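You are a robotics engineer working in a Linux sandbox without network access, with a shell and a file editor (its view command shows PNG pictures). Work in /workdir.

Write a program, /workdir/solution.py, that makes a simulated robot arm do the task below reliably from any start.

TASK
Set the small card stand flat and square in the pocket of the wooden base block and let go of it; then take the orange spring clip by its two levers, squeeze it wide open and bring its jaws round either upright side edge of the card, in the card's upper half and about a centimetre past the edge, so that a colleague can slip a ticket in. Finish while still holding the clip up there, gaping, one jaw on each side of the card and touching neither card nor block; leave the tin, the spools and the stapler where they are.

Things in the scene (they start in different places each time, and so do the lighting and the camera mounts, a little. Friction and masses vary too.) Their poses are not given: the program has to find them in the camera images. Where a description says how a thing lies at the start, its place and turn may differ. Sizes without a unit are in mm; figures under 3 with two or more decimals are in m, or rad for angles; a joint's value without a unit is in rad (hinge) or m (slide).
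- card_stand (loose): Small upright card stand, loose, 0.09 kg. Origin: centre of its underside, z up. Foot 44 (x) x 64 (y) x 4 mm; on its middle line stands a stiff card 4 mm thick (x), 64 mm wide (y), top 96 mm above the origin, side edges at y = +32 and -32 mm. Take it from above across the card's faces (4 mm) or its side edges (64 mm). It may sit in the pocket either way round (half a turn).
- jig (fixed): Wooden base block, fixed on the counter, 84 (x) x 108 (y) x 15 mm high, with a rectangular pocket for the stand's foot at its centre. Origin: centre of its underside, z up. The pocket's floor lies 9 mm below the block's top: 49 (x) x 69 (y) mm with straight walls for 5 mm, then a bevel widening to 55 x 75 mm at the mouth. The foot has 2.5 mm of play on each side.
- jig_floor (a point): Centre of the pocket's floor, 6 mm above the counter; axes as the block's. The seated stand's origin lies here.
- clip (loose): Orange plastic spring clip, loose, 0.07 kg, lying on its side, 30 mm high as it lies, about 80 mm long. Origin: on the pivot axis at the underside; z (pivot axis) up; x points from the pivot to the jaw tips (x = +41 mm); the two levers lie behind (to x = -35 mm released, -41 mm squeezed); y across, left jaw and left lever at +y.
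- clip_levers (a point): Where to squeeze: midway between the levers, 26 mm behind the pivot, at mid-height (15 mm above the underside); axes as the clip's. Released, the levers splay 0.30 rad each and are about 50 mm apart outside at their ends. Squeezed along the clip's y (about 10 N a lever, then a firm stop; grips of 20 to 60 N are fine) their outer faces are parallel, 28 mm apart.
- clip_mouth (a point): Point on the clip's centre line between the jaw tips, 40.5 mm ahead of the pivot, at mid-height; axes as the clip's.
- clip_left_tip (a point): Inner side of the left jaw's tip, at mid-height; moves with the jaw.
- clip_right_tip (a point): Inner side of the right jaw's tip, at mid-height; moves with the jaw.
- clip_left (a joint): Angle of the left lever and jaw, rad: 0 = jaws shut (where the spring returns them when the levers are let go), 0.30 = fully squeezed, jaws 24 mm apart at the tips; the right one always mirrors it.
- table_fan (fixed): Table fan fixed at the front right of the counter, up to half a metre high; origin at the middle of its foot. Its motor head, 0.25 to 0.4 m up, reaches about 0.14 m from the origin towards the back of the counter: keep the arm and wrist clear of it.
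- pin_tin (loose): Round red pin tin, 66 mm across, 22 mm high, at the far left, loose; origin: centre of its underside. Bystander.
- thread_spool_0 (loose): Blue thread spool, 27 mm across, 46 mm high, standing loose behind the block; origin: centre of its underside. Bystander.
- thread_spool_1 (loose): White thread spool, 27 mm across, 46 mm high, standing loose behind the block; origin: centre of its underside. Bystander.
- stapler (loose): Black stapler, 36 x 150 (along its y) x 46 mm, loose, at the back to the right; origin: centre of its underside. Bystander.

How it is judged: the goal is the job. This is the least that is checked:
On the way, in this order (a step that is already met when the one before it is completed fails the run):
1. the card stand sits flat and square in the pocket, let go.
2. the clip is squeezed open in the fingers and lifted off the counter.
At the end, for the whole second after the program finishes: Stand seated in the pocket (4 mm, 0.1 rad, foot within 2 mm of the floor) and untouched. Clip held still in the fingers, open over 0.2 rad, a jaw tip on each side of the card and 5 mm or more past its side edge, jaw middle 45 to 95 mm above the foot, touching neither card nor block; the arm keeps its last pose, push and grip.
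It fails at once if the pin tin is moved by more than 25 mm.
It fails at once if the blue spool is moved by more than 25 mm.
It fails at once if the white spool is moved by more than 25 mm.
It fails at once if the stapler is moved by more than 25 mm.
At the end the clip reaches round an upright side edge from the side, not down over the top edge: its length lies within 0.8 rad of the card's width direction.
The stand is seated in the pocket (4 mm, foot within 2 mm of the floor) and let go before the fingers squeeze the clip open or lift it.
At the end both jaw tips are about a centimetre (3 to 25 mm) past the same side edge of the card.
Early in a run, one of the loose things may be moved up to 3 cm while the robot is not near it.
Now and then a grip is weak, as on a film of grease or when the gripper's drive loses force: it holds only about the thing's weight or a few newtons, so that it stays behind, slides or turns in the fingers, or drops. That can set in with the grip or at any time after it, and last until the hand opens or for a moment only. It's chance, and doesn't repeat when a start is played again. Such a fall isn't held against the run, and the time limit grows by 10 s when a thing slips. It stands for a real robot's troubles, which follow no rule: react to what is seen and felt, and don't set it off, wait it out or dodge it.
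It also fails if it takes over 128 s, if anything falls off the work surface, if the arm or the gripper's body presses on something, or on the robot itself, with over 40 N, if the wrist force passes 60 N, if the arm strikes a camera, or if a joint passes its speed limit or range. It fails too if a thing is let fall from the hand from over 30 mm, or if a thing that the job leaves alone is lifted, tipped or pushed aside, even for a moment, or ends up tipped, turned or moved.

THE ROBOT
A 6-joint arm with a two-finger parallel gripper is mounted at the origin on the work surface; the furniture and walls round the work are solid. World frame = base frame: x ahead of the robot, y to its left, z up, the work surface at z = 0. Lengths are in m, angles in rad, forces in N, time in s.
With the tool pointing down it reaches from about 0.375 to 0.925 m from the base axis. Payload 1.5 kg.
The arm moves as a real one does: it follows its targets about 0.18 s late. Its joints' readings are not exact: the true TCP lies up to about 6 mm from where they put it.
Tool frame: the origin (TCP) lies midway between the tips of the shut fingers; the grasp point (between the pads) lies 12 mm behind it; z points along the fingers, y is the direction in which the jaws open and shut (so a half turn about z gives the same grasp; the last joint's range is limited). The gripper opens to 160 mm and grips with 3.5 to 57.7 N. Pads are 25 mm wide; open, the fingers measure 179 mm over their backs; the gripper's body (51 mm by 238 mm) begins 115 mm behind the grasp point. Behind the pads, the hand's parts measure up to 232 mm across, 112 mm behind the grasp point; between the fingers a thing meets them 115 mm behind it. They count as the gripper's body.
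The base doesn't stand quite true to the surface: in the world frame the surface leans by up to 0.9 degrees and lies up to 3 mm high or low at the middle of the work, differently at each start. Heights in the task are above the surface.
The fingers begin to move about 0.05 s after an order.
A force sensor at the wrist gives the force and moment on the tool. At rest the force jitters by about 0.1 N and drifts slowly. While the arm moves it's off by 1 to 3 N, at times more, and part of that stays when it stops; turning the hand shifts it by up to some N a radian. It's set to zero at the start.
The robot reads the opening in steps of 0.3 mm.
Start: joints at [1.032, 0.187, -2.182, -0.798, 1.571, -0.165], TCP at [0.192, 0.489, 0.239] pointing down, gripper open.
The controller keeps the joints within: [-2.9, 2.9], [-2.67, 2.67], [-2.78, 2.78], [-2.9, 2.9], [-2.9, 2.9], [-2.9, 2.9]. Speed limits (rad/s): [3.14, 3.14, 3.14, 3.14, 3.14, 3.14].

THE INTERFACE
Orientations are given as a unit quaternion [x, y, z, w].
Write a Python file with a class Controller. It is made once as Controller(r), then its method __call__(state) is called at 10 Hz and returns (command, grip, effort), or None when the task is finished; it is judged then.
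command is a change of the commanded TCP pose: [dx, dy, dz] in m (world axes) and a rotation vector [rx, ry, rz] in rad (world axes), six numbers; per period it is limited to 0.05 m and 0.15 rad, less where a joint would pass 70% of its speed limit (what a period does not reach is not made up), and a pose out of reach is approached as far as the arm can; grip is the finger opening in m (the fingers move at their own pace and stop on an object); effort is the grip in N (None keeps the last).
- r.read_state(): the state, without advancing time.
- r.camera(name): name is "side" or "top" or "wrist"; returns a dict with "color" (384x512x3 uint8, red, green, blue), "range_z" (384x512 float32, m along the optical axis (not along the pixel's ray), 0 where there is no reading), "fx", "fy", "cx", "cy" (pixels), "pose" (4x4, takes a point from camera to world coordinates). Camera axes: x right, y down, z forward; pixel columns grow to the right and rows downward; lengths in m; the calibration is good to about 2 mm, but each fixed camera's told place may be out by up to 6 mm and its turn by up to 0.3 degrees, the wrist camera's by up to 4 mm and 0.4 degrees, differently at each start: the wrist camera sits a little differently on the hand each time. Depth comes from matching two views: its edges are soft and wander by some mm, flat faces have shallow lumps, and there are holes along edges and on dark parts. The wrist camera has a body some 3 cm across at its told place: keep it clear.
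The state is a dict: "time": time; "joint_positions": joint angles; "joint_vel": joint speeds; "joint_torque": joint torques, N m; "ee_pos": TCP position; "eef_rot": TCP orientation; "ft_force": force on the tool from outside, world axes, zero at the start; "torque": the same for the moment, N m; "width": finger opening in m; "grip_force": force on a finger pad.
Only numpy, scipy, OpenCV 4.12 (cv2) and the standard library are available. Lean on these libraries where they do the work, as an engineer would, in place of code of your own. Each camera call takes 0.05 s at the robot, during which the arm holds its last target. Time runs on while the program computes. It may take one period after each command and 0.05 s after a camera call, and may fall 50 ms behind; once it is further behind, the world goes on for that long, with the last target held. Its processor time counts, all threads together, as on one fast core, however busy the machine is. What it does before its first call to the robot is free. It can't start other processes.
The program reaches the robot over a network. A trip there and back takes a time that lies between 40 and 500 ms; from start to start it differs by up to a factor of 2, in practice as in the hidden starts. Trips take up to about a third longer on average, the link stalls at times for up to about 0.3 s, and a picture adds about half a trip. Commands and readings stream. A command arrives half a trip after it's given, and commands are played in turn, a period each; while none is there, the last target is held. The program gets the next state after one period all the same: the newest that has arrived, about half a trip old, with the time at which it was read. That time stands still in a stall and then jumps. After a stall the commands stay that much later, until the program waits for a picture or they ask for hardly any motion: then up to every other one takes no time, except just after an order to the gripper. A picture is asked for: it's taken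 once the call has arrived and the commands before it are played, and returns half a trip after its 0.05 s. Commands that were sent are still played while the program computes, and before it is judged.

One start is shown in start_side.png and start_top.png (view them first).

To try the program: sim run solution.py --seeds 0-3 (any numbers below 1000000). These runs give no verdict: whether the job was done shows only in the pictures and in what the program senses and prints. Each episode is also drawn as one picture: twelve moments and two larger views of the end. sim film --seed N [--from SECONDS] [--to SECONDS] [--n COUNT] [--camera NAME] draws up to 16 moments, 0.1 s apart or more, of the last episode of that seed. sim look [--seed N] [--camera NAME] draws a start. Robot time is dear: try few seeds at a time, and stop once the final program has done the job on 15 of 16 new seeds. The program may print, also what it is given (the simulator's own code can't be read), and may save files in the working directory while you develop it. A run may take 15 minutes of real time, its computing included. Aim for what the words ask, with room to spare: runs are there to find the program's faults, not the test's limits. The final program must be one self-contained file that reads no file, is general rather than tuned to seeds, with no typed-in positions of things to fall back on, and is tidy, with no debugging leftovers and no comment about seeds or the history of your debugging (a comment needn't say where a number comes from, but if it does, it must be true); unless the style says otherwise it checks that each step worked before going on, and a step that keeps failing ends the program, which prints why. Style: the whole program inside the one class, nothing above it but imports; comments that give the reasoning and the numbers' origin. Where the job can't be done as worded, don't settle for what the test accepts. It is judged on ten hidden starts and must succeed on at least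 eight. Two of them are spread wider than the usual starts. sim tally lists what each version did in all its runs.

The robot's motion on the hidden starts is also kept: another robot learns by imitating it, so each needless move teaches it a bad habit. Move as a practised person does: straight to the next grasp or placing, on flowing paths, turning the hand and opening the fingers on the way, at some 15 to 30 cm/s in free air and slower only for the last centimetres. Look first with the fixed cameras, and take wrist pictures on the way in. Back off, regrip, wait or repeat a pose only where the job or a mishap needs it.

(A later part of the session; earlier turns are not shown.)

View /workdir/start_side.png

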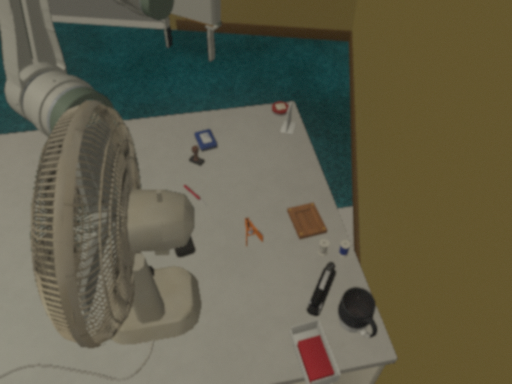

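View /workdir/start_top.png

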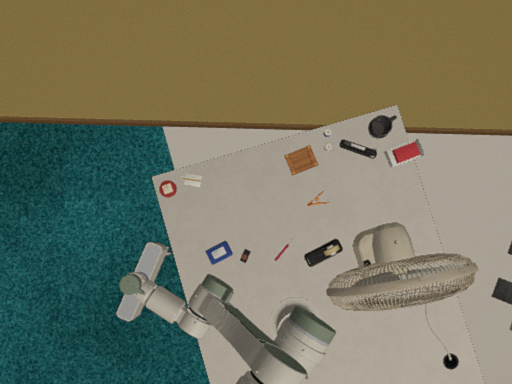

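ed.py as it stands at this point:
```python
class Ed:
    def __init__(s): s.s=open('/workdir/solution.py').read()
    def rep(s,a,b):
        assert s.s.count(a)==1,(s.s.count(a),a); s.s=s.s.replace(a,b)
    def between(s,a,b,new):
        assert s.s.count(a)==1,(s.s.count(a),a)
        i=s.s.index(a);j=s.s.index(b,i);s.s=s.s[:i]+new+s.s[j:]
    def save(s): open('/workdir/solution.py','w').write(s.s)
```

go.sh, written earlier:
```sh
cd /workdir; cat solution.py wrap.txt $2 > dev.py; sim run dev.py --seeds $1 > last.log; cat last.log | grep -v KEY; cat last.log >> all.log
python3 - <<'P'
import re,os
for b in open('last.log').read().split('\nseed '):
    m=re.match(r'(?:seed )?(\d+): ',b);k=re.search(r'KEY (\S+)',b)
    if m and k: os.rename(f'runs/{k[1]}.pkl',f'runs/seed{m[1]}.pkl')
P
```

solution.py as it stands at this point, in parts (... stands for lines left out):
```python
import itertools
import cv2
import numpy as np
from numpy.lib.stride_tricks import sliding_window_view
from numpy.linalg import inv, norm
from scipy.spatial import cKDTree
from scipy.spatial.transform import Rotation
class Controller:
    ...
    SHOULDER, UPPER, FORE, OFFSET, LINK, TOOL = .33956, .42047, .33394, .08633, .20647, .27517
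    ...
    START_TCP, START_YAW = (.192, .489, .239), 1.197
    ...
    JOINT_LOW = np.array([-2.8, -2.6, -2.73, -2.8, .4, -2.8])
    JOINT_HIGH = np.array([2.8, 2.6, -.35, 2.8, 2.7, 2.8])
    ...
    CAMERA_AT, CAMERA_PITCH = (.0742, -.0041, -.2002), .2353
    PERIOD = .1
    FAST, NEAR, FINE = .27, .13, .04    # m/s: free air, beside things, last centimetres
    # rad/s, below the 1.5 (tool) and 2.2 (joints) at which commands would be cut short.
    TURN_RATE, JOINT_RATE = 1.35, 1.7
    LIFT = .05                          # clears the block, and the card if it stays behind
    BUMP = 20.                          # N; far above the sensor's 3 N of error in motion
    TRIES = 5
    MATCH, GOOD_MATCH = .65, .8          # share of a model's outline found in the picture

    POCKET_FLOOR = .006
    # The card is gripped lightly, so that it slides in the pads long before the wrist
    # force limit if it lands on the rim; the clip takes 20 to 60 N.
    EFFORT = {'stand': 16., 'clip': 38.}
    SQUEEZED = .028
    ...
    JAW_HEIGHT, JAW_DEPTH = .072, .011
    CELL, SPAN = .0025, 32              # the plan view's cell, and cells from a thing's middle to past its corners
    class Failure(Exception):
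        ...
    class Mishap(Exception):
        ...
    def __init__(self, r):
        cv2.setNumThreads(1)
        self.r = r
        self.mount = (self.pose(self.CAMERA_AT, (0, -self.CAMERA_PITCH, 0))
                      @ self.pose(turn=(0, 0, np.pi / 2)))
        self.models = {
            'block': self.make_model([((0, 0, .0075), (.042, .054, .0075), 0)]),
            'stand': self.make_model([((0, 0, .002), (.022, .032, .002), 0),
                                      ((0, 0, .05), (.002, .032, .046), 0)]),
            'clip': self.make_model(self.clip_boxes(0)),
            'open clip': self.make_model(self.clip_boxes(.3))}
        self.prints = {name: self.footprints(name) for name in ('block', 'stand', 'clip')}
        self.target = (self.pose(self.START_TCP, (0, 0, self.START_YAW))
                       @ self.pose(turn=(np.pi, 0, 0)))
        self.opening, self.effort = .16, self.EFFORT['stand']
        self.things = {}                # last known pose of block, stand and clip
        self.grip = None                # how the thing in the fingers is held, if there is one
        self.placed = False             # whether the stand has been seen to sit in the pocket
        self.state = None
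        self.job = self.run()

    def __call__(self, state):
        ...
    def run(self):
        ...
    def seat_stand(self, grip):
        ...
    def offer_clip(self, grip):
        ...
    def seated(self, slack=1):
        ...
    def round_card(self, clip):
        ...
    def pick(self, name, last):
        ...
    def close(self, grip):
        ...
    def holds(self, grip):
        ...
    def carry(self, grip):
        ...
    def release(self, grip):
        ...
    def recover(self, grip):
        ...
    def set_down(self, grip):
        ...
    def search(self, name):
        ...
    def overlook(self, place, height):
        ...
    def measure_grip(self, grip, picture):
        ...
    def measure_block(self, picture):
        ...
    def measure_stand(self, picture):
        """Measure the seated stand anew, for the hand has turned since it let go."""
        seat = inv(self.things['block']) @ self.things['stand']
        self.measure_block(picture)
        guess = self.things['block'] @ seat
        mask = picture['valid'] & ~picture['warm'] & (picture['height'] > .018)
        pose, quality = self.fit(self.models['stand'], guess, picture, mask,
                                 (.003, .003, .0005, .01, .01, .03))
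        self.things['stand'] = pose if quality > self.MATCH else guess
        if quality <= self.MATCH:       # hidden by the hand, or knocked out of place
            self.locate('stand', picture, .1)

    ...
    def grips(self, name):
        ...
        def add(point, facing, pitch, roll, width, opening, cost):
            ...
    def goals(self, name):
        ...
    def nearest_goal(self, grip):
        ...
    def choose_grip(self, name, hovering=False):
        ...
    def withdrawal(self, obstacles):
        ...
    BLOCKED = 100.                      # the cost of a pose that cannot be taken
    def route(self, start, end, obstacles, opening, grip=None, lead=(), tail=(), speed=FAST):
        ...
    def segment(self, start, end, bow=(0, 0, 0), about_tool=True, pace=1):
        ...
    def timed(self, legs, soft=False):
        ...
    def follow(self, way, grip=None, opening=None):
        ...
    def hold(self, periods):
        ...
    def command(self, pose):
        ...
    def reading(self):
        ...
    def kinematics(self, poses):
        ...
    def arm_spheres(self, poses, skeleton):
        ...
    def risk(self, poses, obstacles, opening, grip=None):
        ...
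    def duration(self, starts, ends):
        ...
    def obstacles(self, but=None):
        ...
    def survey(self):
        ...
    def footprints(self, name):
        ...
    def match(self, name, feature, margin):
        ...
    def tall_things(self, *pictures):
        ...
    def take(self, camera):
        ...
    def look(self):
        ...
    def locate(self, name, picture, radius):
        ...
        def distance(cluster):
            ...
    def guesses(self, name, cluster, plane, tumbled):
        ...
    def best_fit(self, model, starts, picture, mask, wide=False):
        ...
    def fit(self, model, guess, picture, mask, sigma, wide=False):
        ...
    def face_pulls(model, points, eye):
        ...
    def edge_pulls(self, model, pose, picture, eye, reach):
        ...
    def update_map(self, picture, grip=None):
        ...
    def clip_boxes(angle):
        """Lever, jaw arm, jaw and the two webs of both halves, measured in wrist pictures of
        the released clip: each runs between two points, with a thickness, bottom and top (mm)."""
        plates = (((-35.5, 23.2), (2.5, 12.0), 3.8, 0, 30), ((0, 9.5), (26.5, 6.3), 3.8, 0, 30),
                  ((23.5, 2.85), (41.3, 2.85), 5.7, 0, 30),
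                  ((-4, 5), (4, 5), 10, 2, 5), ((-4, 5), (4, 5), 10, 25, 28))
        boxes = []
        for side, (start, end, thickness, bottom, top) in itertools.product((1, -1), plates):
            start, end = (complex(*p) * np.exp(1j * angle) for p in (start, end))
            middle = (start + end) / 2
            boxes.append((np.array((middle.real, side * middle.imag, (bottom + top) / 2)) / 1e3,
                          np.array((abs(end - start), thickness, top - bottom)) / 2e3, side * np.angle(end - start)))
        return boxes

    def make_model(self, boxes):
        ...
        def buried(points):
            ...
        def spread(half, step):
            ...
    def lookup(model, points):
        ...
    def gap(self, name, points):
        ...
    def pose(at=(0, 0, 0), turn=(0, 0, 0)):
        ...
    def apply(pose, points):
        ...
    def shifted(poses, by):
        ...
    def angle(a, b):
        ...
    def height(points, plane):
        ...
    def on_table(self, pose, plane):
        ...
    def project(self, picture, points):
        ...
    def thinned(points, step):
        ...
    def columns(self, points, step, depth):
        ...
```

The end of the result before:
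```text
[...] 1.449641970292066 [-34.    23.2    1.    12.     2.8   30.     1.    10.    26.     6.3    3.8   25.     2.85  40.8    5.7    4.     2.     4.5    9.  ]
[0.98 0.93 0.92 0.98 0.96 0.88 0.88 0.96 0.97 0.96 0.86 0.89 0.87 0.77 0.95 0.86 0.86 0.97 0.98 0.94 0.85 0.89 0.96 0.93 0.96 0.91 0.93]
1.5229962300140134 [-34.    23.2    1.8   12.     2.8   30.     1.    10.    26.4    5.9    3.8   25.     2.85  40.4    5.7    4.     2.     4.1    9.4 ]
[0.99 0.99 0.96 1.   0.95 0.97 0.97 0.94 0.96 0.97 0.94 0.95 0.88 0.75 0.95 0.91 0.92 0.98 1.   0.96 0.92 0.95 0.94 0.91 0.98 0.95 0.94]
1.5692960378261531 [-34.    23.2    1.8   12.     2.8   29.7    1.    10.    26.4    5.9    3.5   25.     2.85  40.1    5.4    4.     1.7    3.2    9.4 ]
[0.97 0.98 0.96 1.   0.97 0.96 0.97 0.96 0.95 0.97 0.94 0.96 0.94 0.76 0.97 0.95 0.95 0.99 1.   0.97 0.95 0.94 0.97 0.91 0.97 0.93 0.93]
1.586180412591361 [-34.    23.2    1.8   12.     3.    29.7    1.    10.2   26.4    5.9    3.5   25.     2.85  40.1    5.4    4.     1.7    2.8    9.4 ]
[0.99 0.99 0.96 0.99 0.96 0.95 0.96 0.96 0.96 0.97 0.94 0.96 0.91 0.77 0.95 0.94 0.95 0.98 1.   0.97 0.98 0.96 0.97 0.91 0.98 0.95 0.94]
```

```bash
cd /workdir; python3 - <<'E'
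from ed import Ed
e=Ed()
e.between("        plates = (((-35.5","        boxes = []",'''        plates = (((-34, 23.2), (1.8, 12), 3, 0, 30), ((1, 10.2), (26.4, 5.9), 3.5, 0, 30),
                  ((25, 2.85), (40.3, 2.85), 5.4, 0, 30),
                  ((-4, 5), (4, 5), 10, 1.5, 3), ((-4, 5), (4, 5), 10, 27, 28.5))
''')
e.rep("measured in wrist pictures of\n        the released clip: each runs","fitted to wrist pictures.\n        Released, each runs")
e.rep("self.clip_boxes(.3))","self.clip_boxes(.31))")
e.rep("        if quality <= self.MATCH:       # hidden by the hand, or knocked out of place\n","        if 0 < quality < .4:            # in view, but not where it should be\n")
e.save()
E
OMP_NUM_THREADS=1 python3 refit.py 0 1 2 3 4 5 | cut -c1-170
```

```text
0 3.7 True | stand [0.95] d=[ 0.  -0.   0.5] a=0.6 0.02
0 8.0 | stand [0.89] d=[-0.1  0.   0.1] a=0.3 | block [1.0] d=[ 0.  -0.2  0.1] a=0.0 0.02
0 10.0 | block [1.0] d=[ 0.  -0.1  0.1] a=0.0 True | stand [1.0] d=[-0.1 -0.   0.2] a=0.1 0.03
0 13.3 True | clip [1.0] d=[ 0.7 -0.2  1.3] a=1.1 0.03
0 17.5 | open clip [0.99] d=[ 1.5 -0.   0.3] a=1.7 | stand [0.61, 1.0, 1.0] d=[ 0.4 -0.1 -0.2] a=0.2 0.05
0 19.0 | open clip [0.98] d=[ 1.4 -0.1  0.2] a=1.9 | stand [1.0, 1.0] d=[-0.1 -0.1 -0.7] a=0.0 0.05
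0 22.4 True | clip [0.99] d=[0.3 0.9 1.1] a=2.1 0.03
0 24.6 True | stand [0.86] d=[-0.3  0.   0.2] a=0.3 0.02
0 28.2 | stand [0.79, 0.78, 0.76, 0.78, 0.81] d=[-0.1 -0.   0.1] a=0.1 | block [1.0] d=[-0.   0.1  0. ] a=0.0 0.07
0 30.1 | block [1.0] d=[-0.   0.1  0.1] a=0.0 True | stand [0.78, 0.78, 0.78, 0.78] d=[-0.2 -0.   0.1] a=0.1 0.06
0 32.4 True | clip [0.97] d=[0.6 0.1 1.3] a=1.9 0.03
0 35.9 | open clip [0.93] d=[ 1.  -0.1  0.7] a=0.5 | stand [1.0, 1.0] d=[-0.  -0.  -0.1] a=0.0 0.04
0 37.6 | open clip [0.96] d=[ 0.8 -0.1  0.5] a=0.5 | stand [1.0, 1.0] d=[-0.  -0.1 -0.4] a=0.0 0.05
1 3.7 True | stand [0.98] d=[-0.   0.   1.9] a=0.7 0.02
1 7.8 True | stand [0.93] d=[-0.   0.2  1.3] a=0.5 0.02
1 9.2 True | stand [0.95] d=[-0.1 -0.1  1.3] a=0.6 0.02
1 13.5 True | stand [0.97] d=[0.1 0.2 1.9] a=0.3 0.02
1 14.9 True | stand [1.0] d=[-0.1 -0.   1.5] a=0.5 0.02
1 19.2 | stand [1.0] d=[ 0.  -0.   0.1] a=0.1 | block [1.0] d=[0.  0.5 0.1] a=0.1 0.03
1 21.2 | block [1.0] d=[-0.   0.1  0. ] a=0.0 True | stand [1.0] d=[-0.1  0.1  0.2] a=0.0 0.03
1 24.2 True | clip [0.92] d=[-0.2 -0.2  1.5] a=1.4 0.03
1 28.6 | open clip [0.53, 0.95] d=[-0.8 -5.7 -2.1] a=16.0 0.04
1 31.5 True | clip [0.96] d=[ 0.  -0.   1.2] a=0.4 0.03
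1 33.1 True | clip [0.96] d=[-0.2 -0.   1.4] a=0.4 0.03
1 36.5 | open clip [0.91] d=[ 1.1  0.2 -0.1] a=0.8 | stand [1.0, 1.0] d=[-0.1  0.1  0.1] a=0.1 0.05
1 38.1 | open clip [0.97] d=[0.9 0.2 0.5] a=0.3 | stand [1.0, 0.99] d=[ 0.  -0.2 -0.3] a=0.1 0.04
2 4.0 True | stand [0.94] d=[-0.   0.1  1.5] a=0.7 0.02
2 9.5 True | stand [0.57, 0.5, 0.98] d=[-0.1 -9.9 -0.3] a=0.9 0.03
2 11.4 True | stand [0.85] d=[-0.1  0.1 -0.2] a=0.5 0.01
2 15.8 | stand [1.0] d=[-0.  -0.   0.1] a=0.1 | block [0.99] d=[-0.  -0.7  0. ] a=0.0 0.02
2 18.2 | block [1.0] d=[ 0.1 -0.1  0. ] a=0.0 True | stand [0.99] d=[-0.1 -0.   0.1] a=0.2 0.03
2 21.3 True | clip [0.9] d=[-0.1 -0.   1.7] a=1.3 0.03
2 26.8 True | clip [0.95] d=[-1.  -0.4  1.8] a=2.6 0.03
2 28.6 True | clip [0.97] d=[ 0.5 -0.2  1.6] a=2.4 0.04
2 32.9 | open clip [0.9] d=[ 1.3 -0.2  0.1] a=1.4 | stand [1.0, 1.0] d=[ 0.1 -0.  -0. ] a=0.1 0.04
2 34.9 | open clip [0.93] d=[1.2 0.  0.5] a=0.3 | stand [1.0, 1.0] d=[-0.  0.  0.] a=0.1 0.04
3 3.2 True | stand [0.96] d=[-0.  -0.1  1.3] a=0.5 0.02
3 7.7 True | stand [0.9] d=[ 0.1 -0.  -0.6] a=1.3 0.01
3 9.1 True | stand [0.86] d=[-0.2  0.3  0.9] a=1.2 0.02
3 12.6 | stand [0.93] d=[ 0.  -0.   0.1] a=0.1 | block [1.0] d=[-0.  -0.1  0. ] a=0.0 0.02
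3 14.3 | block [1.0] d=[-0.  -0.1  0.1] a=0.0 True | stand [0.82] d=[-0.2  0.   0.1] a=0.1 0.03
3 16.6 True | clip [0.99] d=[ 0.1 -0.1  1.7] a=0.5 0.03
3 21.1 True | clip [0.99] d=[-1.3  0.4  2. ] a=2.4 0.03
3 22.9 True | clip [0.97] d=[0.5 0.4 1.5] a=1.6 0.03
3 26.8 | open clip [0.97] d=[ 1.  -0.   0.7] a=0.2 | stand [1.0, 1.0] d=[-0.1 -0.   0.1] a=0.1 0.05
3 28.4 | open clip [0.98] d=[0.9 0.2 0.6] a=0.1 | stand [1.0, 1.0] d=[ 0.1 -0.   0. ] a=0.0 0.04
4 4.0 True | stand [0.98] d=[-0.  -0.   0.7] a=0.5 0.02
4 8.4 True | stand [0.72, 0.6, 1.0] d=[  0.  -10.7   0.5] a=0.5 0.04
4 10.0 True | stand [0.97] d=[ 0.  -0.1  2.2] a=0.2 0.02
4 13.8 | stand [0.93] d=[ 0.1 -0.1 -0. ] a=0.6 | block [1.0] d=[ 0. -0.  0.] a=0.0 0.03
4 15.8 | block [1.0] d=[-0.  0.  0.] a=0.0 True | stand [1.0] d=[-0.1 -0.   0.2] a=0.1 0.04
4 18.6 True | clip [0.98] d=[-0.4  0.   1.2] a=0.5 0.03
4 23.1 True | clip [0.91] d=[-0.3  0.   1.9] a=0.6 0.03
4 24.6 True | clip [0.98] d=[-0.6 -0.1  1.6] a=0.3 0.03
4 28.8 | open clip [0.96] d=[1.1 0.1 0. ] a=0.5 | stand [1.0, 0.0] d=[ 0.2 -2.1  0.2] a=0.4 0.04
4 30.6 | open clip [0.95] d=[1.2 0.1 0.4] a=0.2 | stand [1.0, 1.0] d=[ 0. -0.  0.] a=0.0 0.05
5 6.5 True | stand [1.0] d=[ -16.8 -164.4  -15.5] a=3.0 0.02
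5 8.2 True | stand [0.99] d=[-0.  -0.4 -0. ] a=0.4 0.02
5 10.6 True | stand [0.87] d=[144.5   3.1 -20.5] a=5.3 0.03
5 12.2 True | stand [0.99] d=[-0.  -0.8  0.3] a=0.9 0.02
5 14.6 True | stand [0.8] d=[-138.2  -54.3  -20.9] a=5.2 0.02
5 16.2 True | stand [0.91] d=[-0.  -0.3  0. ] a=0.9 0.02
5 18.6 True | stand [0.99] d=[  38.2 -164.   -22.1] a=6.5 0.02
5 20.2 True | stand [0.91] d=[ 0.  -0.4 -0. ] a=1.0 0.02
5 22.8 True | stand [0.89] d=[  17.5 -165.3  -17.5] a=6.5 0.02
5 24.4 True | stand [0.98] d=[-0.  -0.9  0.1] a=0.8 0.02
```

```bash
cd /workdir; sed -i 's/MATCH, GOOD_MATCH = .65, .8 /MATCH, GOOD_MATCH = .6, .8  /' solution.py
cat > drop.txt <<'E'

Dev = Controller
class Controller(Dev):
    """test only: lets go of each thing once, late in the carry"""
    dropped = ()
    def carry(s, grip):
        first = grip['name'] not in s.dropped
        s.dropped += (grip['name'],)
        n = 0; when = .003 + .008 * (int(s.P[0]['pic']['pose'][0, 3] * 1e5) % 4)
        for c in Dev.carry(s, grip):
            if first and n < 2 and norm(s.target[:3, 3] - grip['station'][:3, 3]) < when:
                n += 1; c = (c[0], grip['width'] + .03, c[2]); print('  DROP', when)
            yield c
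E
bash go.sh 5,8,13,17 drop.txt
```

```text
seed 5: ran (51.61 s, 2.43 s of it while the program computed)
  peaks (forces smoothed over 0.04 s; joint_speed as a share of its limit): {'wrist_N': 10.32, 'joint_speed': 0.42}
  printed:
      grip stand at [ 0.478 -0.24  -0.008] w4 lean 40 az -8 n=34 cpu 0.12
      5.6 fit stand q=1.00 d=[  2.  -12.9  -1.1] rot=[ 0.5 -0.1  4.3]
      grip stand at [ 0.501 -0.26  -0.006] w4 lean 40 az -7 n=9 cpu 0.10
      DROP 0.027
      DROP 0.027
      10.4 fit stand q=0.51 d=[  5.  -11.1 -19.1] rot=[-0.6 -0.4 -3.5]
      10.4 fit stand q=0.63 d=[  5.3  -6.4 -21. ] rot=[-3.5 -0.1 -4.9]
      10.4 fit stand q=0.52 d=[ 19.   -9.8 -14.3] rot=[-5.1 -7.8  1.8]
      10.4 fit stand q=0.43 d=[  6.7  -9.2 -16.9] rot=[-1.2 -0.9 -5.1]
      10.4 fit stand q=0.67 d=[ -7.3  -6.8 -21.3] rot=[-4.7  7.   4. ]
      10.4 fit stand q=0.59 d=[-10.4 -12.5 -19.1] rot=[ -3.6   8.8 -11.8]
      10.4 fit stand q=0.54 d=[  3.9  -1.  -14.6] rot=[-0.5  2.3 -5.2]
      10.4 fit stand q=0.41 d=[ 17.   -6.6 -15.2] rot=[ 7.5 -8.7 -9.3]
    10.4 s: the stand has shifted in the fingers
      12.2 fit stand q=0.78 d=[ 1.1 13.2  4.6] rot=[ 13.4   9.9 -13.5]
      12.2 fit stand q=0.80 d=[1.1 3.3 4.6] rot=[ 13.3   9.9 -13.5]
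      12.2 fit stand q=0.81 d=[ 1.1 23.1  4.7] rot=[ 13.4   9.9 -13.5]
      grip stand at [0.591 0.057 0.015] w4 lean 24 az 105 n=12 cpu 0.11
      14.4 fit stand q=0.86 d=[-3.8  4.7 -0.6] rot=[11.8 -0.7  0.6]
      grip stand at [0.594 0.059 0.012] w4 lean 11 az 78 n=10 cpu 0.12
      18.1 fit stand q=0.78 d=[-0.2 -0.1  0.5] rot=[ 0.  -0.3 -0.5]
      18.1 fit stand q=0.78 d=[-0.2 -0.1  0.5] rot=[ 0.1 -0.3 -0.6]
      18.1 fit stand q=0.78 d=[-14.6  -0.1   1.9] rot=[ 0.  11.2 -0.6]
      18.1 fit stand q=0.78 d=[-0.2 14.3  1.9] rot=[11.5 -0.2 -0.6]
      18.1 fit stand q=0.68 d=[ 0.1 -0.   0.5] rot=[ 0.1 -0.3 10.2]
      18.1 fit stand q=0.78 d=[14.2 -0.1  2. ] rot=[  0.1 -11.7  -0.6]
      18.1 fit stand q=0.78 d=[ -0.2 -14.5   2. ] rot=[-11.4  -0.3  -0.6]
      18.1 fit stand q=0.93 d=[-0.7  0.1  0.6] rot=[  0.1   0.1 -12.1]
      18.1 fit block q=1.00 d=[-4.5 -0.8 -0.2] rot=[ 0.1 -0.  -1.5]
      20.4 fit block q=1.00 d=[ 0.1  0.  -0. ] rot=[ 0.1 -0.   0.1]
      20.4 fit stand q=0.91 d=[ 2.2  2.3 -1.3] rot=[ 0.3  0.1 -0.7]
      grip clip at [0.532 0.32  0.   ] w28 lean 30 az 29 n=18 cpu 0.20
      23.2 fit clip q=0.79 d=[ 5.1  1.6 -2.5] rot=[-0.4 -1.4  5.1]
      23.2 fit clip q=0.79 d=[ 0.1  1.6 -2.5] rot=[-0.4 -1.4  5.1]
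      23.2 fit clip q=0.76 d=[ 9.9  1.5 -2.5] rot=[-0.6 -1.2  5.1]
      23.2 fit clip q=0.37 d=[-4.   2.2 -2.5] rot=[-0.4 -1.9 -7.6]
      grip clip at [0.537 0.319 0.002] w28 lean 29 az 27 n=9 cpu 0.14
      DROP 0.027
      DROP 0.027
      27.4 fit open clip q=0.31 d=[-9.5  9.2 12.4] rot=[ 0.3 -0.2  0.5]
      27.4 fit open clip q=0.32 d=[-10.   -6.   10.5] rot=[-12.4   6.3  -5.5]
      27.4 fit open clip q=0.40 d=[-9.8 -4.7  5.3] rot=[-9.1  5.3  2.3]
      27.4 fit open clip q=0.42 d=[-17.   -4.8   4.7] rot=[-11.2   4.2 -11.2]
      27.4 fit open clip q=0.48 d=[-11.1   4.3   7.9] rot=[ 7.9 -1.1 -8.6]
      27.4 fit open clip q=0.42 d=[-16.4  13.   10.7] rot=[-0.8 -2.7 15. ]
      27.4 fit open clip q=0.39 d=[-11.3  -4.4  11.5] rot=[-4.2  2.6 -7.1]
      27.4 fit open clip q=0.35 d=[-4.3  2.   6.2] rot=[-9.2  0.7 -3.6]
    27.4 s: the clip has shifted in the fingers
      29.4 fit clip q=0.81 d=[ 4.5  0.7 -1.9] rot=[-0.4 -1.4  0.4]
      grip clip at [0.619 0.213 0.002] w28 lean 29 az 80 n=7 cpu 0.18
      31.0 fit clip q=0.76 d=[ 4.6 -0.9 -1. ] rot=[-0.4 -2.1  0.2]
      31.0 fit clip q=0.80 d=[-0.4 -0.9 -1. ] rot=[-0.5 -2.2  0.2]
      31.0 fit clip q=0.78 d=[ 9.5 -0.9 -1. ] rot=[-0.5 -2.1  0.2]
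      31.0 fit clip q=0.44 d=[-0.8 -3.9 -1.5] rot=[-0.5 -1.2  6.2]
      grip clip at [0.619 0.212 0.002] w28 lean 29 az 80 n=10 cpu 0.19
      34.9 fit open clip q=0.64 d=[ 1.2 -1.7 -0.6] rot=[-0.3  0.4  0.6]
      34.9 fit open clip q=0.65 d=[ 0.8 -2.1 -0.4] rot=[-1.3  0.8  2.6]
      34.9 fit open clip q=0.51 d=[ 1.1  0.7 -0.4] rot=[6.5 0.8 2.9]
      34.9 fit open clip q=0.93 d=[2.6 0.7 4.2] rot=[ -0.1 -10.2  -1.5]
      34.9 fit block q=1.00 d=[-0.7  1.   0.2] rot=[-0.   0.   0.7]
      34.9 fit stand q=1.00 d=[0.8 0.9 0. ] rot=[ 0.  -0.4 -0.4]
      36.8 fit open clip q=0.59 d=[ 1.   1.5 -0.3] rot=[-0.2  0.  -1.6]
      36.8 fit open clip q=0.61 d=[ 0.9  0.4 -0. ] rot=[ 0.7 -0.7  8.1]
      36.8 fit open clip q=0.51 d=[ 1.1  2.  -0.1] rot=[ 5.1 -1.6 -0.6]
      36.8 fit open clip q=0.59 d=[3.5 0.7 4.6] rot=[  1.1 -12.3   3.6]
      36.8 fit open clip q=0.58 d=[ 0.9 -3.3  1.4] rot=[-10.2  -1.4   7.3]
      36.8 fit open clip q=0.66 d=[ 0.7 -1.4 -0.2] rot=[-7.9 -0.5 -0.6]
      36.8 fit open clip q=0.52 d=[-0.7 -3.8 -3.9] rot=[-7.1  8.9  4.7]
      36.8 fit open clip q=0.58 d=[2.7 4.  1.2] rot=[10.1 -0.5 -8. ]
      36.8 fit block q=1.00 d=[ 0.8  0.  -0.2] rot=[ 0.1 -0.  -0.5]
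      36.8 fit stand q=0.88 d=[-0.4 -2.8 -0.2] rot=[-0.5  0.3 -0. ]
      38.3 fit open clip q=0.73 d=[ 0.3 -3.1 -0.3] rot=[-0.6  0.1 -3.5]
      38.3 fit open clip q=0.63 d=[-0.4  0.1  0.8] rot=[  0.7   0.6 -11.5]
      38.3 fit open clip q=0.70 d=[0.6 1.5 0.5] rot=[ 6.9 -0.6 -3.6]
      38.3 fit open clip q=0.66 d=[ 1.5 -0.1  5.2] rot=[  1.5 -10.5  -9.6]
      38.3 fit open clip q=0.67 d=[ 0.1 -2.3  0.1] rot=[-6.  -2.6 -0.7]
      38.3 fit open clip q=0.50 d=[0.3 0.1 0.3] rot=[-3.7 -0.9 -4.5]
      38.3 fit open clip q=0.71 d=[-3.  -0.1 -3.8] rot=[  1.2  11.3 -10.6]
      38.3 fit open clip q=0.68 d=[2.3 5.3 1.3] rot=[ 4.5 -5.1  4.7]
      38.3 fit block q=1.00 d=[ 0.2  0.3 -0.2] rot=[ 0.1  0.  -0.2]
      38.3 fit stand q=0.97 d=[-1.  -0.4 -0.2] rot=[-0.3  0.2  0.6]
      39.7 fit open clip q=0.54 d=[-0.4 -3.2  0.4] rot=[ 0.5  0.3 -0.5]
      39.7 fit open clip q=0.67 d=[-0.3 -3.4  0.5] rot=[-3.1 -2.  -5.9]
      39.7 fit open clip q=0.64 d=[-0.6  1.2  0.6] rot=[ 6.8 -1.8 -0.3]
      39.7 fit open clip q=0.47 d=[ 1.7 -0.9  5.2] rot=[ -0.9 -12.5  -6.6]
      39.7 fit open clip q=0.59 d=[ 0.8 -5.4  2.7] rot=[-12.9  -1.    9.5]
      39.7 fit open clip q=0.53 d=[ 1.2 -1.1 -0.6] rot=[-3.9 -1.5  0. ]
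      39.7 fit open clip q=0.62 d=[-3.1 -2.3 -3.6] rot=[-4.1  8.7 -4. ]
      39.7 fit open clip q=0.50 d=[0.  4.5 1.6] rot=[11.1  2.5 -7.9]
      39.7 fit block q=1.00 d=[-0.1 -0.1 -0.2] rot=[ 0.1 -0.   0.1]
      39.7 fit stand q=1.00 d=[ 0.6  0.7 -0.6] rot=[-0.2 -0.2 -0. ]
      41.1 fit open clip q=0.79 d=[ 0.3  3.  -0.2] rot=[-0.4  0.6  1.1]
      41.1 fit open clip q=0.50 d=[ 3.5 -3.1  1.3] rot=[-3.8 -2.6 17.2]
      41.1 fit open clip q=0.49 d=[ 0.5 -1.7  0.6] rot=[ 4.3 -1.2  0.5]
      41.1 fit open clip q=0.54 d=[ 2.7 -2.5  5.6] rot=[-3.2 -9.  13.4]
      41.1 fit open clip q=0.48 d=[ 5.8 -3.6  1.8] rot=[-6.6 -8.3 -0.1]
      41.1 fit open clip q=0.52 d=[ 2.7 -3.8  0.9] rot=[-8.  -1.   8.5]
      41.1 fit open clip q=0.58 d=[-0.9 -2.7 -3.5] rot=[-3.6 11.5 14.2]
      41.1 fit open clip q=0.40 d=[ 3.4 -1.3 -0. ] rot=[ 1.7 -3.7  0.2]
      41.1 fit block q=1.00 d=[-0.1 -0.3 -0. ] rot=[ 0.1 -0.   0.1]
      41.1 fit stand q=0.90 d=[ 0.8 -0.6  0. ] rot=[-0.1 -0.2 -0.8]
    41.1 s: the jaws would not stay lined up with the card
      45.0 fit clip q=0.83 d=[ 7.1  1.1 -1.2] rot=[-1.  -1.6  3.8]
      48.0 fit open clip q=0.61 d=[ 1.5 -1.1 -0.2] rot=[-0.6 -0.  -0.1]
      48.0 fit open clip q=0.63 d=[ 0.5 -1.2  0.6] rot=[-2.3  1.4  2.3]
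      48.0 fit open clip q=0.55 d=[0.3 0.1 0.4] rot=[ 6.4  2.8 11.2]
      48.0 fit open clip q=0.56 d=[ 1.7 -2.2  5.4] rot=[-0.7 -8.1  5.3]
      48.0 fit open clip q=0.54 d=[ 0.4 -3.1  1.1] rot=[-10.    2.   16.4]
      48.0 fit open clip q=0.88 d=[ 0.6 -2.6  0.3] rot=[-8.9  1.7 -6.3]
      48.0 fit block q=1.00 d=[-0.6  0.3 -0.1] rot=[-0.  -0.   0.5]
      48.0 fit stand q=1.00 d=[0.1 1.3 0. ] rot=[-0.1  0.3 -0.5]
      50.0 fit open clip q=0.91 d=[ 0.1 -0.5 -0.2] rot=[-0.7 -0.5  0.2]
      50.0 fit block q=1.00 d=[ 0.6 -0.2 -0.2] rot=[ 0.1  0.  -0.5]
      50.0 fit stand q=1.00 d=[-0.7 -0.8 -0.2] rot=[-0.1 -0.1  0.9]
    Done: the stand is seated and the open clip is round the edge of the card.
      seat [-1.  -1.4  5.6] 0.005
seed 8: ran (41.48 s, 1.5 s of it while the program computed)
  peaks (forces smoothed over 0.04 s; joint_speed as a share of its limit): {'wrist_N': 7.0, 'joint_speed': 0.43}
  printed:
      grip stand at [ 0.518 -0.27   0.003] w4 lean 40 az 26 n=35 cpu 0.13
      5.9 fit stand q=0.88 d=[  2.6 -10.7  -0.3] rot=[-0.7 -0.6  1.5]
      grip stand at [ 0.54  -0.265  0.006] w4 lean 30 az 25 n=9 cpu 0.12
      DROP 0.019
      DROP 0.019
      11.0 fit stand q=0.25 d=[ -8.9 -16.2 -21.7] rot=[-0.6 -0.2 -1.2]
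      11.0 fit stand q=0.97 d=[-10.4 -15.8 -21.6] rot=[ -4.1   3.5 -21.3]
    11.0 s: the stand has shifted in the fingers
      12.8 fit stand q=0.94 d=[1.5 3.2 0.2] rot=[ 6.4  1.  -2.8]
      grip stand at [0.5   0.135 0.021] w4 lean 4 az -144 n=17 cpu 0.12
      15.3 fit stand q=0.97 d=[-4.9 -3.   0.2] rot=[ 9.4  1.8 -4.8]
      grip stand at [0.502 0.133 0.022] w4 lean 2 az 162 n=10 cpu 0.13
      19.7 fit stand q=1.00 d=[-0.7  0.3 -0. ] rot=[ 0.1 -0.2 -0.2]
      19.7 fit block q=0.86 d=[ 5.8  1.  -0.8] rot=[-0.1  0.  -2.5]
      21.9 fit block q=0.99 d=[ 0.   0.  -0.8] rot=[-0.   0.  -0.1]
      21.9 fit stand q=1.00 d=[0.3 3.6 0.1] rot=[0.3 0.  5.1]
      grip clip at [0.37  0.425 0.002] w28 lean 10 az 74 n=28 cpu 0.18
      25.6 fit clip q=0.97 d=[-3.6 -0.8 -1.3] rot=[ 0.7  0.9 -0.9]
      grip clip at [0.373 0.428 0.007] w28 lean 10 az 80 n=9 cpu 0.11
      DROP 0.019
      DROP 0.019
      31.1 fit open clip q=0.12 d=[-13.8  10.1  15.6] rot=[ 1.  -0.4 -0.8]
      31.1 fit open clip q=0.20 d=[-12.7   4.2  18.4] rot=[ -2.9  -5.3 -15.3]
      31.1 fit open clip q=0.20 d=[-10.9   8.8   4.9] rot=[ -8.6 -10.7  -0.7]
      31.1 fit open clip q=0.18 d=[-2.8  6.1 16.2] rot=[ -3.9 -10.9  -8. ]
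      31.1 fit open clip q=0.15 d=[-14.4   5.9  18. ] rot=[-2.8 -4.2 -6.4]
      31.1 fit open clip q=0.20 d=[-7.7  2.5 14.9] rot=[ -0.2 -13.   -1.8]
      31.1 fit open clip q=0.25 d=[-12.4   2.6  17.8] rot=[  0.1  -1.1 -18. ]
      31.1 fit open clip q=0.17 d=[-12.6   1.4  17.6] rot=[ -4.6  -3.3 -26.5]
    31.1 s: the clip has shifted in the fingers
      32.9 fit clip q=0.98 d=[-4.7 -1.1 -1.2] rot=[ 0.2  1.2 -4.1]
      grip clip at [0.474 0.28  0.007] w28 lean 0 az -3 n=6 cpu 0.15
      34.4 fit clip q=0.98 d=[-3.1 -1.5 -1.7] rot=[-0.1 -0.3 -4.2]
      grip clip at [0.474 0.281 0.007] w28 lean 0 az -47 n=10 cpu 0.15
      38.1 fit open clip q=0.97 d=[ 1.1  0.5 -1.3] rot=[-0.5  0.4 -0.9]
      38.1 fit block q=1.00 d=[-0.3  1.1 -0.6] rot=[-0. -0.  0.]
      38.1 fit stand q=1.00 d=[0.4 0.6 0. ] rot=[-0.3  0.   0.2]
      39.8 fit open clip q=0.95 d=[0.  0.1 0.3] rot=[ 0.1  0.  -0.1]
      39.8 fit block q=1.00 d=[ 0.2 -0.  -0.9] rot=[-0. -0.  0.]
      39.8 fit stand q=1.00 d=[-0.3 -0.1  0.3] rot=[ 0.  -0.3 -0.3]
    Done: the stand is seated and the open clip is round the edge of the card.
      seat [1.  0.5 7.3] 0.002
seed 13: ran (37.01 s, 1.95 s of it while the program computed)
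  peaks (forces smoothed over 0.04 s; joint_speed as a share of its limit): {'wrist_N': 6.08, 'joint_speed': 0.47}
  printed:
      grip stand at [0.558 0.245 0.004] w4 lean 1 az -37 n=21 cpu 0.12
      3.7 fit stand q=0.98 d=[ 1.1 -4.5 -3.2] rot=[-0.3 -0.1  3.2]
      grip stand at [0.547 0.238 0.008] w4 lean 0 az -180 n=10 cpu 0.12
      DROP 0.011
      DROP 0.011
      7.8 fit stand q=0.22 d=[  3.5   2.5 -21.4] rot=[-0.4 -1.2 -0.2]
      7.8 fit stand q=0.26 d=[  2.9   0.8 -21.8] rot=[-5.6  1.4  6.7]
      7.8 fit stand q=0.21 d=[  8.1   5.2 -13.9] rot=[4.9 0.5 7.7]
      7.8 fit stand q=0.53 d=[  5.6  -7.2 -19. ] rot=[-9.4  4.  18.4]
      7.8 fit stand q=0.14 d=[  1.7   2.6 -18.1] rot=[ 3.8  4.3 17.6]
      7.8 fit stand q=0.64 d=[-10.3   4.  -19.1] rot=[-0.  10.3 17. ]
      7.8 fit stand q=0.59 d=[ 11.3   9.1 -21.8] rot=[-3.3 -2.2 14.8]
      7.8 fit stand q=0.76 d=[  9.1  -1.4 -20.7] rot=[-7.7 -0.2  6.6]
    7.8 s: the stand has shifted in the fingers
      9.3 fit stand q=0.90 d=[  0.4 -10.3  -1. ] rot=[-12.3  -2.1  -5.8]
      grip stand at [0.588 0.111 0.021] w4 lean 4 az -31 n=11 cpu 0.12
      11.0 fit stand q=0.96 d=[ 3.1 -1.2 -0.6] rot=[-10.5  -2.9   5.7]
      grip stand at [0.589 0.109 0.022] w4 lean 3 az -8 n=10 cpu 0.12
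      14.6 fit stand q=0.81 d=[ 1.7  0.1 -1. ] rot=[-0.3  0.1 -0.3]
      14.6 fit block q=1.00 d=[ 8.6  7.1 -0.7] rot=[0. 0. 1.]
      16.5 fit block q=1.00 d=[ 0.2 -0.2 -0.9] rot=[0.1 0.  0.3]
      16.5 fit stand q=0.94 d=[ 1.8  0.9 -0.7] rot=[ 0.   0.4 -2.3]
      grip clip at [ 0.46  -0.238  0.002] w28 lean 50 az -8 n=23 cpu 0.36
      19.6 fit clip q=0.73 d=[ 5.9 -1.7 -0.9] rot=[-0.7 -0.  -6.2]
      19.6 fit clip q=0.76 d=[ 0.8 -1.8 -0.9] rot=[-1.1  0.2 -6.2]
      19.6 fit clip q=0.71 d=[10.7 -1.8 -1. ] rot=[-0.9  0.1 -6.2]
      19.6 fit clip q=0.28 d=[-1.7 -3.3 -1.6] rot=[ 2.7 -0.4  3.5]
      grip clip at [ 0.469 -0.267  0.004] w28 lean 40 az -6 n=10 cpu 0.35
      DROP 0.011
      DROP 0.011
      25.4 fit open clip q=0.47 d=[ 0.8  1.1 -4.6] rot=[ 0.4 -0.2  0. ]
      25.4 fit open clip q=0.47 d=[-1.6  2.  -4. ] rot=[1.9 2.6 9.2]
      25.4 fit open clip q=0.48 d=[-3.1  1.5 -3.4] rot=[ 0.4  7.1 -4.7]
      25.4 fit open clip q=0.54 d=[ 0.7  0.5 -1. ] rot=[-2.5 -4.5 10.3]
      25.4 fit open clip q=0.60 d=[-3.7  1.5 -3.7] rot=[-0.1  5.8 -7.9]
      25.4 fit open clip q=0.50 d=[-3.  -0.8 -3.7] rot=[-2.2  5.9  4.5]
      25.4 fit open clip q=0.42 d=[-3.4  1.3 -6.8] rot=[-0.   8.4 10.5]
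      25.4 fit open clip q=0.53 d=[-3.5  0.6 -3.4] rot=[3.9 1.  6.1]
    25.4 s: the clip has shifted in the fingers
      28.4 fit clip q=0.33 d=[-15.6  -2.   -0.4] rot=[ 1.5 -0.5  0.2]
      28.4 fit clip q=0.44 d=[-15.3  -2.9  -0. ] rot=[-0.5  1.2  3.6]
      28.4 fit clip q=0.63 d=[-15.6  -0.8  -1. ] rot=[ 2.6 -0.3 -1.9]
      28.4 fit clip q=0.31 d=[ 7.4 -6.2  0.2] rot=[ -0.1  -0.1 -11.8]
      grip clip at [0.624 0.194 0.006] w28 lean 29 az 54 n=8 cpu 0.23
      30.1 fit clip q=0.87 d=[-1.4  1.4 -1. ] rot=[ 2.1 -1.8 -2.6]
      grip clip at [0.638 0.187 0.006] w28 lean 30 az 31 n=10 cpu 0.24
      33.9 fit open clip q=0.54 d=[ 2.6 -2.5 -1.7] rot=[-0.3 -0.3 -0.7]
      33.9 fit open clip q=0.65 d=[ 2.3 -2.4 -1. ] rot=[-2.4  0.9  3.2]
      33.9 fit open clip q=0.55 d=[ 1.7 -0.  -0.8] rot=[5.1 0.8 5.6]
      33.9 fit open clip q=0.63 d=[ 4.5 -2.2  4.1] rot=[-2.5 -9.1  3. ]
      33.9 fit open clip q=0.56 d=[ 2.  -3.2 -0. ] rot=[-9.5  1.  13.8]
      33.9 fit open clip q=0.74 d=[ 1.7 -2.8 -1.3] rot=[-6.8  2.8 -5.5]
      33.9 fit open clip q=0.62 d=[-0.7 -2.5 -5.5] rot=[-7.6 10.7 -4.8]
      33.9 fit open clip q=0.53 d=[ 1.7  5.4 -0. ] rot=[  9.2   5.2 -18.6]
      33.9 fit block q=1.00 d=[-5.  -2.9 -0.5] rot=[-0.1  0.  -0.3]
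      33.9 fit stand q=1.00 d=[ 0.3  2.1 -0.4] rot=[-0.4 -0.   0.3]
      35.5 fit open clip q=0.89 d=[ 0.8 -0.4 -0.2] rot=[-2.4 -1.3 -1.4]
      35.5 fit block q=1.00 d=[-0.7 -0.2 -0.4] rot=[0.1 0.  0.3]
      35.5 fit stand q=1.00 d=[-0.1 -0.2 -0.3] rot=[ 0.2 -0.4 -0.3]
    Done: the stand is seated and the open clip is round the edge of the card.
      seat [-0.  -1.2  6.4] -0.004
seed 17: ran (39.38 s, 1.12 s of it while the program computed)
  peaks (forces smoothed over 0.04 s; joint_speed as a share of its limit): {'wrist_N': 12.06, 'joint_speed': 0.42}
  printed:
      grip stand at [ 0.438 -0.128 -0.003] w4 lean 40 az -27 n=30 cpu 0.10
      5.1 fit stand q=0.97 d=[-3.4 18.8 -2. ] rot=[-1.6 -0.2  9.5]
      grip stand at [ 0.45  -0.137  0.004] w4 lean 40 az -25 n=9 cpu 0.08
      DROP 0.027
      DROP 0.027
      9.9 fit stand q=0.77 d=[  8.9  17.2 -16.9] rot=[ 2.9 -4.4 -2.9]
      9.9 fit stand q=0.81 d=[  9.   17.9 -16.8] rot=[ 4.8 -4.3 -3.2]
    9.9 s: the stand has shifted in the fingers
      13.4 fit stand q=0.87 d=[ 1.5 18.7 -1.6] rot=[-0.3  0.6 -6.7]
      grip stand at [ 0.406 -0.044  0.005] w4 lean 29 az 85 n=10 cpu 0.09
      15.2 fit stand q=0.46 d=[ -0.  -14.5   1.7] rot=[ 0.7  0.1 -3.3]
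      15.2 fit stand q=0.74 d=[ -1.1 -25.   -2.8] rot=[ 0.1 -0.7 -5. ]
      15.2 fit stand q=0.67 d=[-2.1 -6.6 -1.7] rot=[-0.7 -0.1 -6.6]
      15.2 fit stand q=0.73 d=[ 0.8 16.9  1.7] rot=[-2.5  0.8 -5.9]
      grip stand at [ 0.408 -0.045  0.006] w4 lean 29 az 87 n=10 cpu 0.11
      19.2 fit stand q=1.00 d=[ 0.5  1.2 -0. ] rot=[ 1.6 -0.6  0.1]
      19.2 fit block q=0.99 d=[-9.6 -1.5 -0.6] rot=[-0.1 -0.1 -0.6]
      21.4 fit block q=1.00 d=[-0.4 -0.1 -1.1] rot=[-0.2 -0.   0.2]
      21.4 fit stand q=0.85 d=[1.  3.9 0.5] rot=[0.8 0.  2.8]
      grip clip at [0.515 0.22  0.001] w28 lean 1 az -105 n=17 cpu 0.14
      23.9 fit clip q=0.98 d=[-3.1 -1.1 -2.1] rot=[-0.9 -0.7  3.6]
      grip clip at [0.541 0.233 0.012] w28 lean 1 az -145 n=10 cpu 0.14
      DROP 0.027
      DROP 0.027
    28.5 s: the grip on the clip has given
      30.2 fit clip q=0.95 d=[-3.7  1.3 -0.9] rot=[1.4 0.6 5.3]
      grip clip at [0.53  0.109 0.01 ] w28 lean 10 az -77 n=8 cpu 0.15
      31.8 fit clip q=0.98 d=[-3.7 -0.4 -0.8] rot=[0.5 1.3 5.2]
      grip clip at [0.531 0.108 0.01 ] w28 lean 10 az -77 n=10 cpu 0.10
      35.7 fit open clip q=0.98 d=[ 0.5  0.2 -1.5] rot=[-0.2  1.4 -0.3]
      35.7 fit block q=1.00 d=[ 0.5  8.7 -0.4] rot=[ 0.   0.  -0.1]
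      35.7 fit stand q=0.95 d=[ 0.5  1.3 -0.2] rot=[0.4 0.2 0.1]
      37.7 fit open clip q=0.98 d=[-0.1  0.1  0.3] rot=[ 0.   0.3 -0. ]
      37.7 fit block q=1.00 d=[ 0.1  0.2 -0.9] rot=[0. 0. 0.]
      37.7 fit stand q=0.99 d=[-0.3  0.2  0.2] rot=[-0.5 -0.2 -0.4]
    Done: the stand is seated and the open clip is round the edge of the card.
      seat [ 0.5 -0.2  7.6] -0.016
seed 5 drawn, picture: /workdir/pics/film_36_5.png
seed 8 drawn, picture: /workdir/pics/film_36_8.png
seed 13 drawn, picture: /workdir/pics/film_36_13.png
seed 17 drawn, picture: /workdir/pics/film_36_17.png
4 run
```

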